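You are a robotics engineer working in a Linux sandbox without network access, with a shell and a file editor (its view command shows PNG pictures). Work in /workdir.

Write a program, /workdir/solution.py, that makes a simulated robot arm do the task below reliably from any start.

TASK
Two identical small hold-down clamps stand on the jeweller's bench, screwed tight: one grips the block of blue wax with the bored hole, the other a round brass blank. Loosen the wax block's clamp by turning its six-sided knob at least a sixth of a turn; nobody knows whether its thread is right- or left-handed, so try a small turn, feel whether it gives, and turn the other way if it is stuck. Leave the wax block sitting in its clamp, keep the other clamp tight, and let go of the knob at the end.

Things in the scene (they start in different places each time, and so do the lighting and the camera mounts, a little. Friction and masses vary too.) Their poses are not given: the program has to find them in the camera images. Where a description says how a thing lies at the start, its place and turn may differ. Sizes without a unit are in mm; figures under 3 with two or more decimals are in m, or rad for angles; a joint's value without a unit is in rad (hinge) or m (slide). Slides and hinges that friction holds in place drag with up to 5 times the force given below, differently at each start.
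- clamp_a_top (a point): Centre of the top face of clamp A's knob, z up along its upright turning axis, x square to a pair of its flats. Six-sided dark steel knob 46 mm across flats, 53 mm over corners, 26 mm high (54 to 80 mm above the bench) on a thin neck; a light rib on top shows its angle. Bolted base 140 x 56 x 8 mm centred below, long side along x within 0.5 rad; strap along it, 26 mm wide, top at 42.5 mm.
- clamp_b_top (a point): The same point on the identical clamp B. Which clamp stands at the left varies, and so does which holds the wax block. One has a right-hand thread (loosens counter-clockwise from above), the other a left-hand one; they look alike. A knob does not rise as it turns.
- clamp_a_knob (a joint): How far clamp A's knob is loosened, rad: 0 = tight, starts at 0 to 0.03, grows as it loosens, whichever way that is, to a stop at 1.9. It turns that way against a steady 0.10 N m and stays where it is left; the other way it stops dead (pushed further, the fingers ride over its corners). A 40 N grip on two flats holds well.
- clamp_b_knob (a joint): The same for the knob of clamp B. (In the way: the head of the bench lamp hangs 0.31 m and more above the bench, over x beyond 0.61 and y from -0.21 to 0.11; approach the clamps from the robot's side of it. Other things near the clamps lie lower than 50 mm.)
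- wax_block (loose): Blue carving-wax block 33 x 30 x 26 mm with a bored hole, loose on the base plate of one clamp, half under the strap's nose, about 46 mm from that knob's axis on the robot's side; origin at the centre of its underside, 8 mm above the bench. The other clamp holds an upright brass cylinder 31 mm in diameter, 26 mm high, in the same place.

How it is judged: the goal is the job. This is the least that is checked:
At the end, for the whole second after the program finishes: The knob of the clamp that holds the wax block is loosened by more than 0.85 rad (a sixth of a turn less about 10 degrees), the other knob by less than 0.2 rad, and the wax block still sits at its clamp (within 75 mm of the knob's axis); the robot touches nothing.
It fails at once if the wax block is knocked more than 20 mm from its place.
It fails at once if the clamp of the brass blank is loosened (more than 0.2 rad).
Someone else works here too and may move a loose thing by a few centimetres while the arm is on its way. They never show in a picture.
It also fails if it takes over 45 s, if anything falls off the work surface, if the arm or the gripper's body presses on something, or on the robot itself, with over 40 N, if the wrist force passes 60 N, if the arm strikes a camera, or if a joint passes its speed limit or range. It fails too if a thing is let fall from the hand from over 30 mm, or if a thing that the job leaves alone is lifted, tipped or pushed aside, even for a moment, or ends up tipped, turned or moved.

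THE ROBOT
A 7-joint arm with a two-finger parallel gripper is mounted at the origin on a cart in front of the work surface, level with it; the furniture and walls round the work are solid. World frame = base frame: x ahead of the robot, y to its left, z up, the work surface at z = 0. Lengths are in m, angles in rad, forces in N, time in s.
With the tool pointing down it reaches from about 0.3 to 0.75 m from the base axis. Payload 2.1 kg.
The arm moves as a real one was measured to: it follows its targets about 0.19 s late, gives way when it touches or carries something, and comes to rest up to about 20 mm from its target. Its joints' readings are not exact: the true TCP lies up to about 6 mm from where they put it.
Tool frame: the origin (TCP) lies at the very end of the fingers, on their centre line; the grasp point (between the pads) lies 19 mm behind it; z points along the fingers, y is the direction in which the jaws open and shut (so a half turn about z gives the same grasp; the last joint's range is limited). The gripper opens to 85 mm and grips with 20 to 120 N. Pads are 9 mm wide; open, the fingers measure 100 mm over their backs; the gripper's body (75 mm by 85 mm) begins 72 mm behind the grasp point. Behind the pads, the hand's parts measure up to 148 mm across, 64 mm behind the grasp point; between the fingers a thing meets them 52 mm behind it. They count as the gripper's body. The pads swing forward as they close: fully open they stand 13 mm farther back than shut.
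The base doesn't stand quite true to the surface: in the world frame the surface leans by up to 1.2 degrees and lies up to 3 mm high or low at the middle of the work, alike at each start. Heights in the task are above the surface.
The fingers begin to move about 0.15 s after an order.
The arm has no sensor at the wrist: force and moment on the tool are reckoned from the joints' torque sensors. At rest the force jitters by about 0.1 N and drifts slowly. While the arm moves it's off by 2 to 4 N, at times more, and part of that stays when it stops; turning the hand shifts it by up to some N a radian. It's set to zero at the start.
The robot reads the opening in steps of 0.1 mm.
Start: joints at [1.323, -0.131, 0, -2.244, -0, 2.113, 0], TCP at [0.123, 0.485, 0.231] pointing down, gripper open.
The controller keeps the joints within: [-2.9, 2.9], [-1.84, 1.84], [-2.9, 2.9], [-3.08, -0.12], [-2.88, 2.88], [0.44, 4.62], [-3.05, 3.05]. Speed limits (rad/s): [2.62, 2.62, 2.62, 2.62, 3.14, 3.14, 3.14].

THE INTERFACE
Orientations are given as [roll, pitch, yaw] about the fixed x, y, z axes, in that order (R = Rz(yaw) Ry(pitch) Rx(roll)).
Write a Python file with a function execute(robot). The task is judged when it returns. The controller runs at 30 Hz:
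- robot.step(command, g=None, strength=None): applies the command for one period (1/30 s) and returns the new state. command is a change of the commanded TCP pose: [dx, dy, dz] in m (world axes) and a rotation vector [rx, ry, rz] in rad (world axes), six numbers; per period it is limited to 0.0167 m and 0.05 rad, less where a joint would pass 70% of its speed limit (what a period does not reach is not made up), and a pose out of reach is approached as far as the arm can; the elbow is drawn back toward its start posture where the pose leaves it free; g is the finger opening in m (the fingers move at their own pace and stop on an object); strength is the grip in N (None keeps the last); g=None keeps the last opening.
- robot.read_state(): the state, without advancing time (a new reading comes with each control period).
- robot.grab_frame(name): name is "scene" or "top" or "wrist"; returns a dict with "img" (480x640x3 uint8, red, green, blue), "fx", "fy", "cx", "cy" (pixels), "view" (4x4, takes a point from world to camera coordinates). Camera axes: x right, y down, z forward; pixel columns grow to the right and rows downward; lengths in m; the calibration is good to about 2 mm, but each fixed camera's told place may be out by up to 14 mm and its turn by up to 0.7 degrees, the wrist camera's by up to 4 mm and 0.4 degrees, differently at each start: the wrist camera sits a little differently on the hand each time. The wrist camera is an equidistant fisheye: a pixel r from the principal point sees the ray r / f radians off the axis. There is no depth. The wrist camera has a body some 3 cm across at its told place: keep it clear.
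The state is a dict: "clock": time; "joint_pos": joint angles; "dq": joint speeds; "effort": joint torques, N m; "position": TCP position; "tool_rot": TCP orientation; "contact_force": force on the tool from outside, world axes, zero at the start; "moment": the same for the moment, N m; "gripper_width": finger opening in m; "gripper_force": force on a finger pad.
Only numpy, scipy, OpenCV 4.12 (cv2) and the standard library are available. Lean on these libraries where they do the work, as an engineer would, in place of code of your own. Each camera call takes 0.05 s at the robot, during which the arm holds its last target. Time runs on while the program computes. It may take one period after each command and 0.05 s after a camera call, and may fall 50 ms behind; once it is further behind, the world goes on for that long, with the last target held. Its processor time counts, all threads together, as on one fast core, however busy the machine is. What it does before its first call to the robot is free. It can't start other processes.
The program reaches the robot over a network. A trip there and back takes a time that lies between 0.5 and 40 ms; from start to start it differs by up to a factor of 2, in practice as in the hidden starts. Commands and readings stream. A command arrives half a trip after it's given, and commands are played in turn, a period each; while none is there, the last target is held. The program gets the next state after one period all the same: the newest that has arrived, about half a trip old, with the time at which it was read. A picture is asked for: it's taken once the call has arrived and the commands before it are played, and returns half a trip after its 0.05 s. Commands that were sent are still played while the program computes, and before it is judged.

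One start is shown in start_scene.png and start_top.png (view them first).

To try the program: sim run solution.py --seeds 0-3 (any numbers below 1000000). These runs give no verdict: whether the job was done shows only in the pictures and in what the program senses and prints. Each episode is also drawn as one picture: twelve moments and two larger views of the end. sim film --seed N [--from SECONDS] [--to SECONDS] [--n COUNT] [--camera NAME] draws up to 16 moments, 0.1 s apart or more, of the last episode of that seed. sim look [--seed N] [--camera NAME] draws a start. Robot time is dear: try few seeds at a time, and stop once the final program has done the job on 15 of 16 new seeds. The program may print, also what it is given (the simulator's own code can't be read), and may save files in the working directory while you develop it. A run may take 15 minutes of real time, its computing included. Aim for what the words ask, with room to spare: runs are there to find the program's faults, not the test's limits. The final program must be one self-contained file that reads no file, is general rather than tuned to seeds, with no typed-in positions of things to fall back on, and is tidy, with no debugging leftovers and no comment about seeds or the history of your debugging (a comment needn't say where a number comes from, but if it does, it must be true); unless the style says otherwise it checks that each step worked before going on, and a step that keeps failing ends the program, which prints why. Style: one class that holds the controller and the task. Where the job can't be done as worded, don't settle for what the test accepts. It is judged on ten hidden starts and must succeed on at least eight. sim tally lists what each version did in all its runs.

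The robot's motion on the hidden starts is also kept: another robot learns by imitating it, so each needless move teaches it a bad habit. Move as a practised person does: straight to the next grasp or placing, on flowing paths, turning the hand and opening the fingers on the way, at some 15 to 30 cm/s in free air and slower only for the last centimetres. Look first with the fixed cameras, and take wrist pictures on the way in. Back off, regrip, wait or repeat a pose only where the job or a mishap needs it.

View /workdir/start_scene.png

View /workdir/start_top.png

```bash
cd /workdir; ls -la; sim --help; sim run --help; sim look --help; nproc
```

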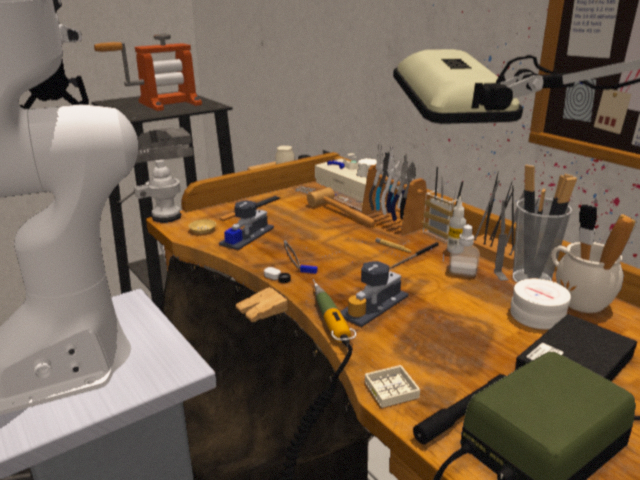

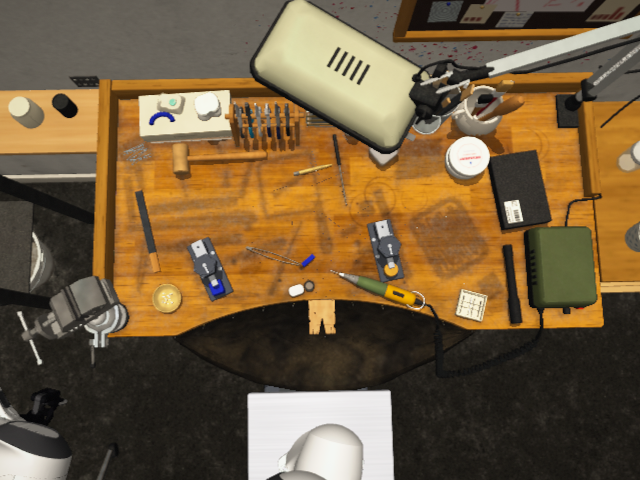

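```text
total 908
drwxr-xr-x  3 agent agent   4096 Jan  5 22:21 .
drwxr-xr-x 23 root  root    4096 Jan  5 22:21 ..
drwxr-xr-x  2 agent agent   4096 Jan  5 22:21 pics
-rw-r--r--  1 agent agent 495776 Jan  1  1970 start_scene.png
-rw-r--r--  1 agent agent 416827 Jan  1  1970 start_top.png
usage: sim [-h] {run,look,film,tally} ...

positional arguments:
  {run,look,film,tally}

options:
  -h, --help            show this help message and exit
usage: sim run [-h] [--seeds SEEDS] [--film] program

positional arguments:
  program

options:
  -h, --help     show this help message and exit
  --seeds SEEDS
  --film
usage: sim look [-h] [--seed SEED] [--camera CAMERA]

options:
  -h, --help       show this help message and exit
  --seed SEED
  --camera CAMERA
4
```

```bash
cd /workdir; for s in 1 2 3 4 5 6; do sim look --seed $s --camera top; done; sim look --seed 1 --camera wrist; ls pics
cat > probe.py <<'E'
import numpy as np, pickle, time
def execute(robot):
    s=robot.read_state(); print(s)
    d={n:robot.grab_frame(n) for n in ("scene","top","wrist")}
    for n,f in d.items():
        print(n,{k:v for k,v in f.items() if k!='img'}, np.linalg.inv(f['view']))
    d['s']=s
    pickle.dump(d,open('probe.pkl','wb'))
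E
sim run probe.py --seeds 0
```

```text
picture: /workdir/pics/look_1.png
picture: /workdir/pics/look_2.png
picture: /workdir/pics/look_3.png
picture: /workdir/pics/look_4.png
picture: /workdir/pics/look_5.png
picture: /workdir/pics/look_6.png
picture: /workdir/pics/look_7.png
look_1.png
look_2.png
look_3.png
look_4.png
look_5.png
look_6.png
look_7.png
seed 0: ran (1.5 s)
  peaks (forces smoothed over 0.04 s; joint_speed as a share of its limit): {'wrist_N': 0.05, 'joint_speed': 0.0}
  printed:
    {'clock': 0.0, 'joint_pos': array([ 1.32299802e+00, -1.27844398e-01,  3.74966081e-06, -2.24368173e+00,
           -1.33596392e-07,  2.11263559e+00,  3.79362498e-06]), 'dq': array([-3.35896388e-03, -1.53461509e-03, -2.99986436e-03, -8.70153957e-05,
            1.33952605e-03,  5.48951890e-03,  5.53010079e-04]), 'effort': array([ -0.21612962, -26.98378591,  -0.34069196,  23.41319217,
             0.6789009 ,   2.48004411,   0.02956353]), 'position': array([0.12256343, 0.48445155, 0.2296936 ]), 'tool_rot': array([3.14159205, 0.00320174, 1.32299801]), 'contact_force': array([0., 0., 0.]), 'moment': array([-0.00302423, -0.00195618, -0.00454892]), 'gripper_force': 0.0, 'gripper_width': 0.085426}
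    scene {'fx': 570.2632888383094, 'fy': 570.2632888383094, 'cx': 324.4769372624073, 'cy': 238.01996534869275, 'view': array([[ 0.81733288, -0.57455247, -0.0430862 , -0.38269367],
           [-0.2630272 , -0.30554457, -0.91512797,  0.20141363],
           [ 0.51262428,  0.75929703, -0.40085455,  0.91544035],
           [ 0.        ,  0.        ,  0.        ,  1.        ]])} [[ 0.81733288 -0.2630272   0.51262428 -0.10351157]
     [-0.57455247 -0.30554457  0.75929703 -0.85342789]
     [-0.0430862  -0.91512797 -0.40085455  0.53478886]
     [ 0.          0.          0.          1.        ]]
    top {'fx': 617.1026560015351, 'fy': 617.1026560015351, 'cx': 312.09829369816833, 'cy': 237.71641402538177, 'view': array([[-3.06121354e-03, -9.99994048e-01, -1.59129988e-03,
             2.45203407e-02],
           [-9.90249030e-01,  3.25300425e-03, -1.39270515e-01,
             5.00176782e-01],
           [ 1.39274862e-01,  1.14944638e-03, -9.90253095e-01,
             1.33075889e+00],
           [ 0.00000000e+00,  0.00000000e+00,  0.00000000e+00,
             1.00000000e+00]])} [[-3.06121354e-03 -9.90249030e-01  1.39274862e-01  3.10033375e-01]
     [-9.99994048e-01  3.25300425e-03  1.14944638e-03  2.13634816e-02]
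     [-1.59129988e-03 -1.39270515e-01 -9.90253095e-01  1.38748701e+00]
     [ 0.00000000e+00  0.00000000e+00  0.00000000e+00  1.00000000e+00]]
    wrist {'fx': 371.64829954431775, 'fy': 371.64829954431775, 'cx': 320.04982988928356, 'cy': 244.39850227866637, 'view': array([[-9.69565369e-01,  2.44831494e-01, -7.31148246e-04,
             1.11996634e-02],
           [ 2.37184192e-01,  9.40013256e-01,  2.45191228e-01,
            -5.16442164e-01],
           [ 6.07178237e-02,  2.37555507e-01, -9.69474459e-01,
             2.84795026e-01],
           [ 0.00000000e+00,  0.00000000e+00,  0.00000000e+00,
             1.00000000e+00]])} [[-9.69565369e-01  2.37184192e-01  6.07178237e-02  1.16058589e-01]
     [ 2.44831494e-01  9.40013256e-01  2.37555507e-01  4.15065823e-01]
     [-7.31148246e-04  2.45191228e-01 -9.69474459e-01  4.02736781e-01]
     [ 0.00000000e+00  0.00000000e+00  0.00000000e+00  1.00000000e+00]]
1 run
```

```bash
cd /workdir; python3 -c "
import cv2,numpy as np
I=[cv2.imread(f'pics/look_{i}.png') for i in range(1,7)]
print(I[0].shape)
I=[cv2.resize(i[130:350,110:510],None,fx=2,fy=2,interpolation=cv2.INTER_CUBIC) for i in I]
cv2.imwrite('m.png',np.vstack([np.hstack(I[k:k+2]) for k in (0,2,4)]))"
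```

View /workdir/m.png

View /workdir/pics/look_7.png

```text
(480, 640, 3)
```

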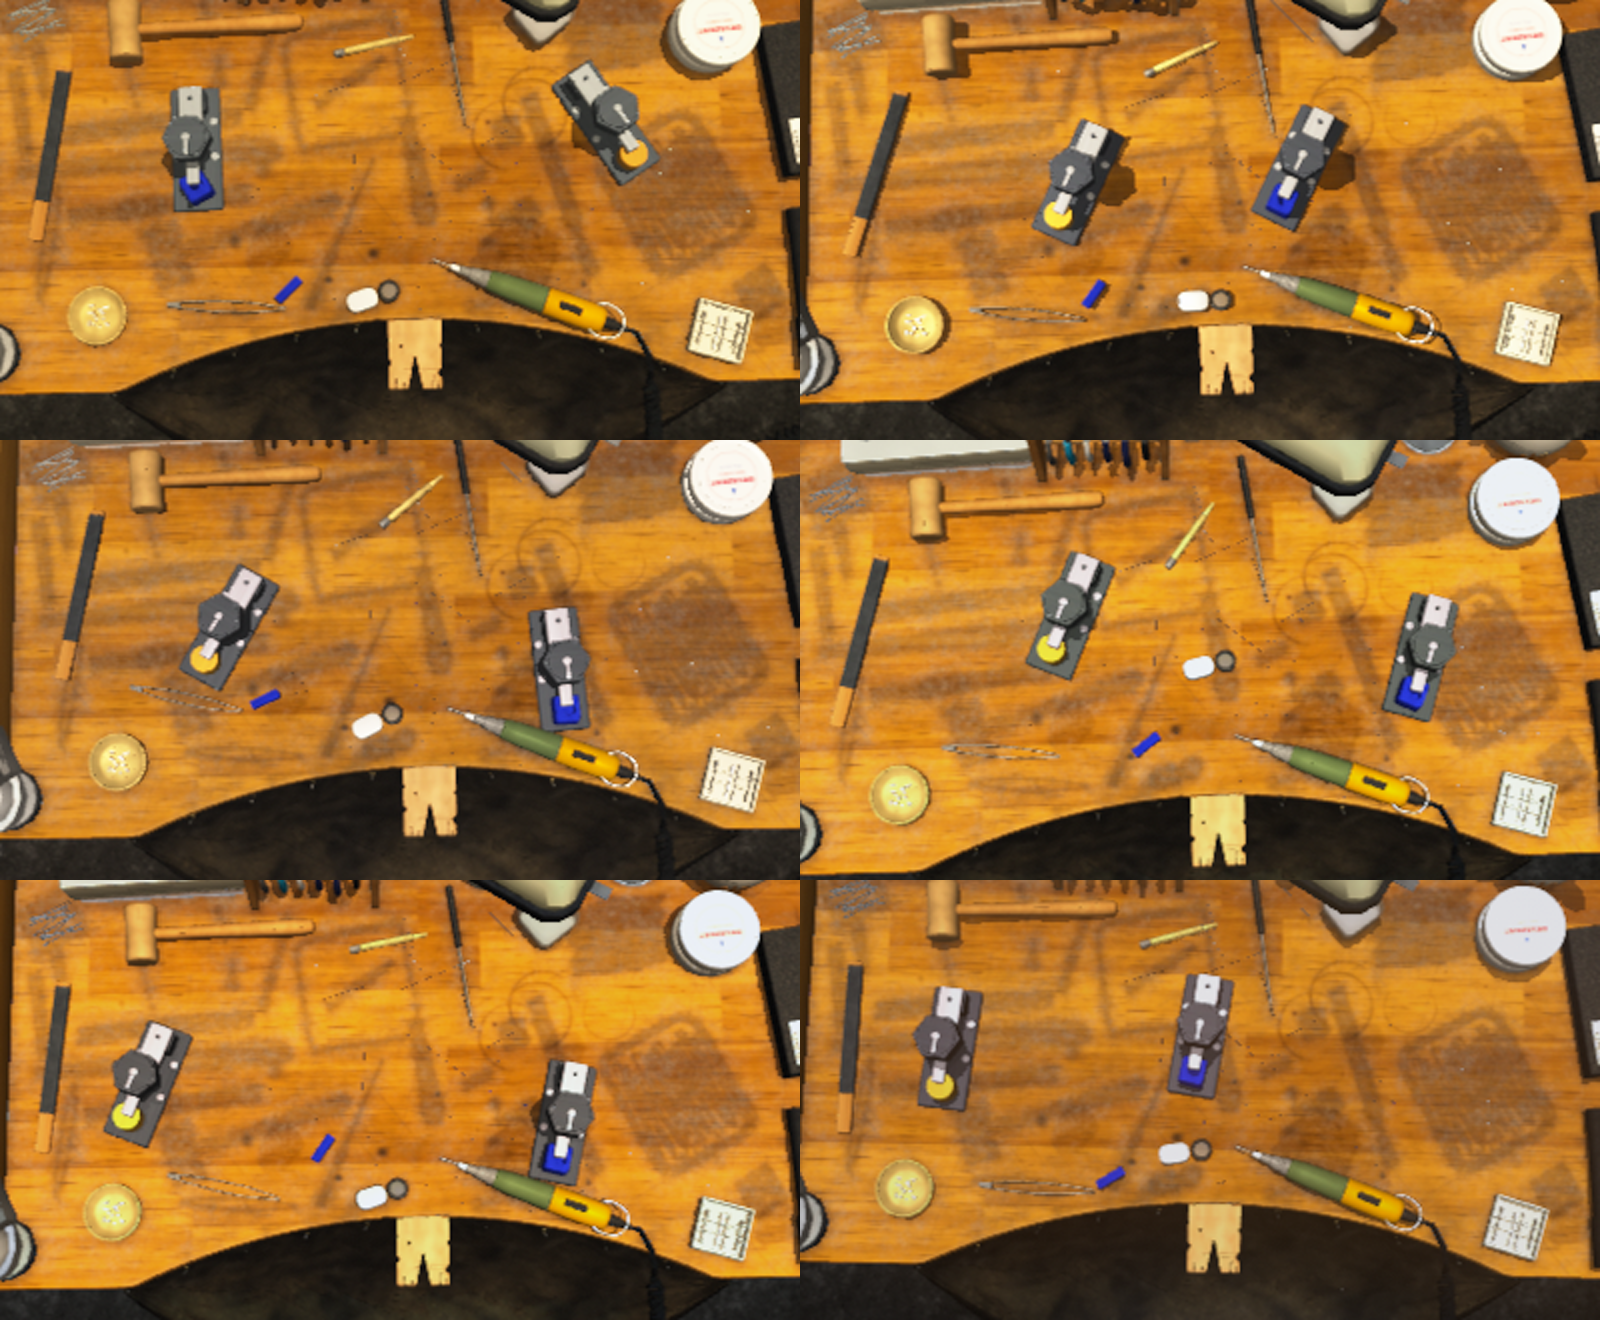

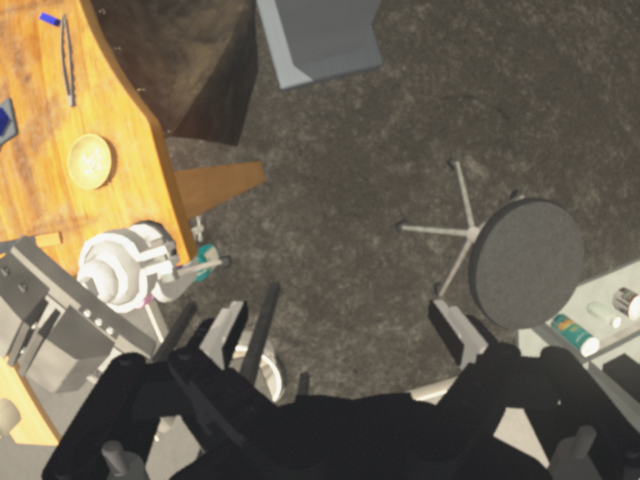

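```bash
cd /workdir; for s in $(seq 7 30); do sim look --seed $s --camera top; done >/dev/null; ls pics | wc -l
cat > t1.py <<'E'
import pickle,numpy as np,cv2,time
d=pickle.load(open('probe.pkl','rb'))
def ray(f,u,v):
    T=np.linalg.inv(f['view']); r=T[:3,:3]@[(u-f['cx'])/f['fx'],(v-f['cy'])/f['fy'],1]; return T[:3,3],r/np.linalg.norm(r)
cv2.imwrite('m.png',cv2.resize(np.hstack([d['scene']['img'][60:330,60:360],d['top']['img'][150:420,0:300]])[...,::-1],None,fx=3,fy=3,interpolation=cv2.INTER_CUBIC))
E
python3 t1.py
```

View /workdir/m.png

```text
31
```

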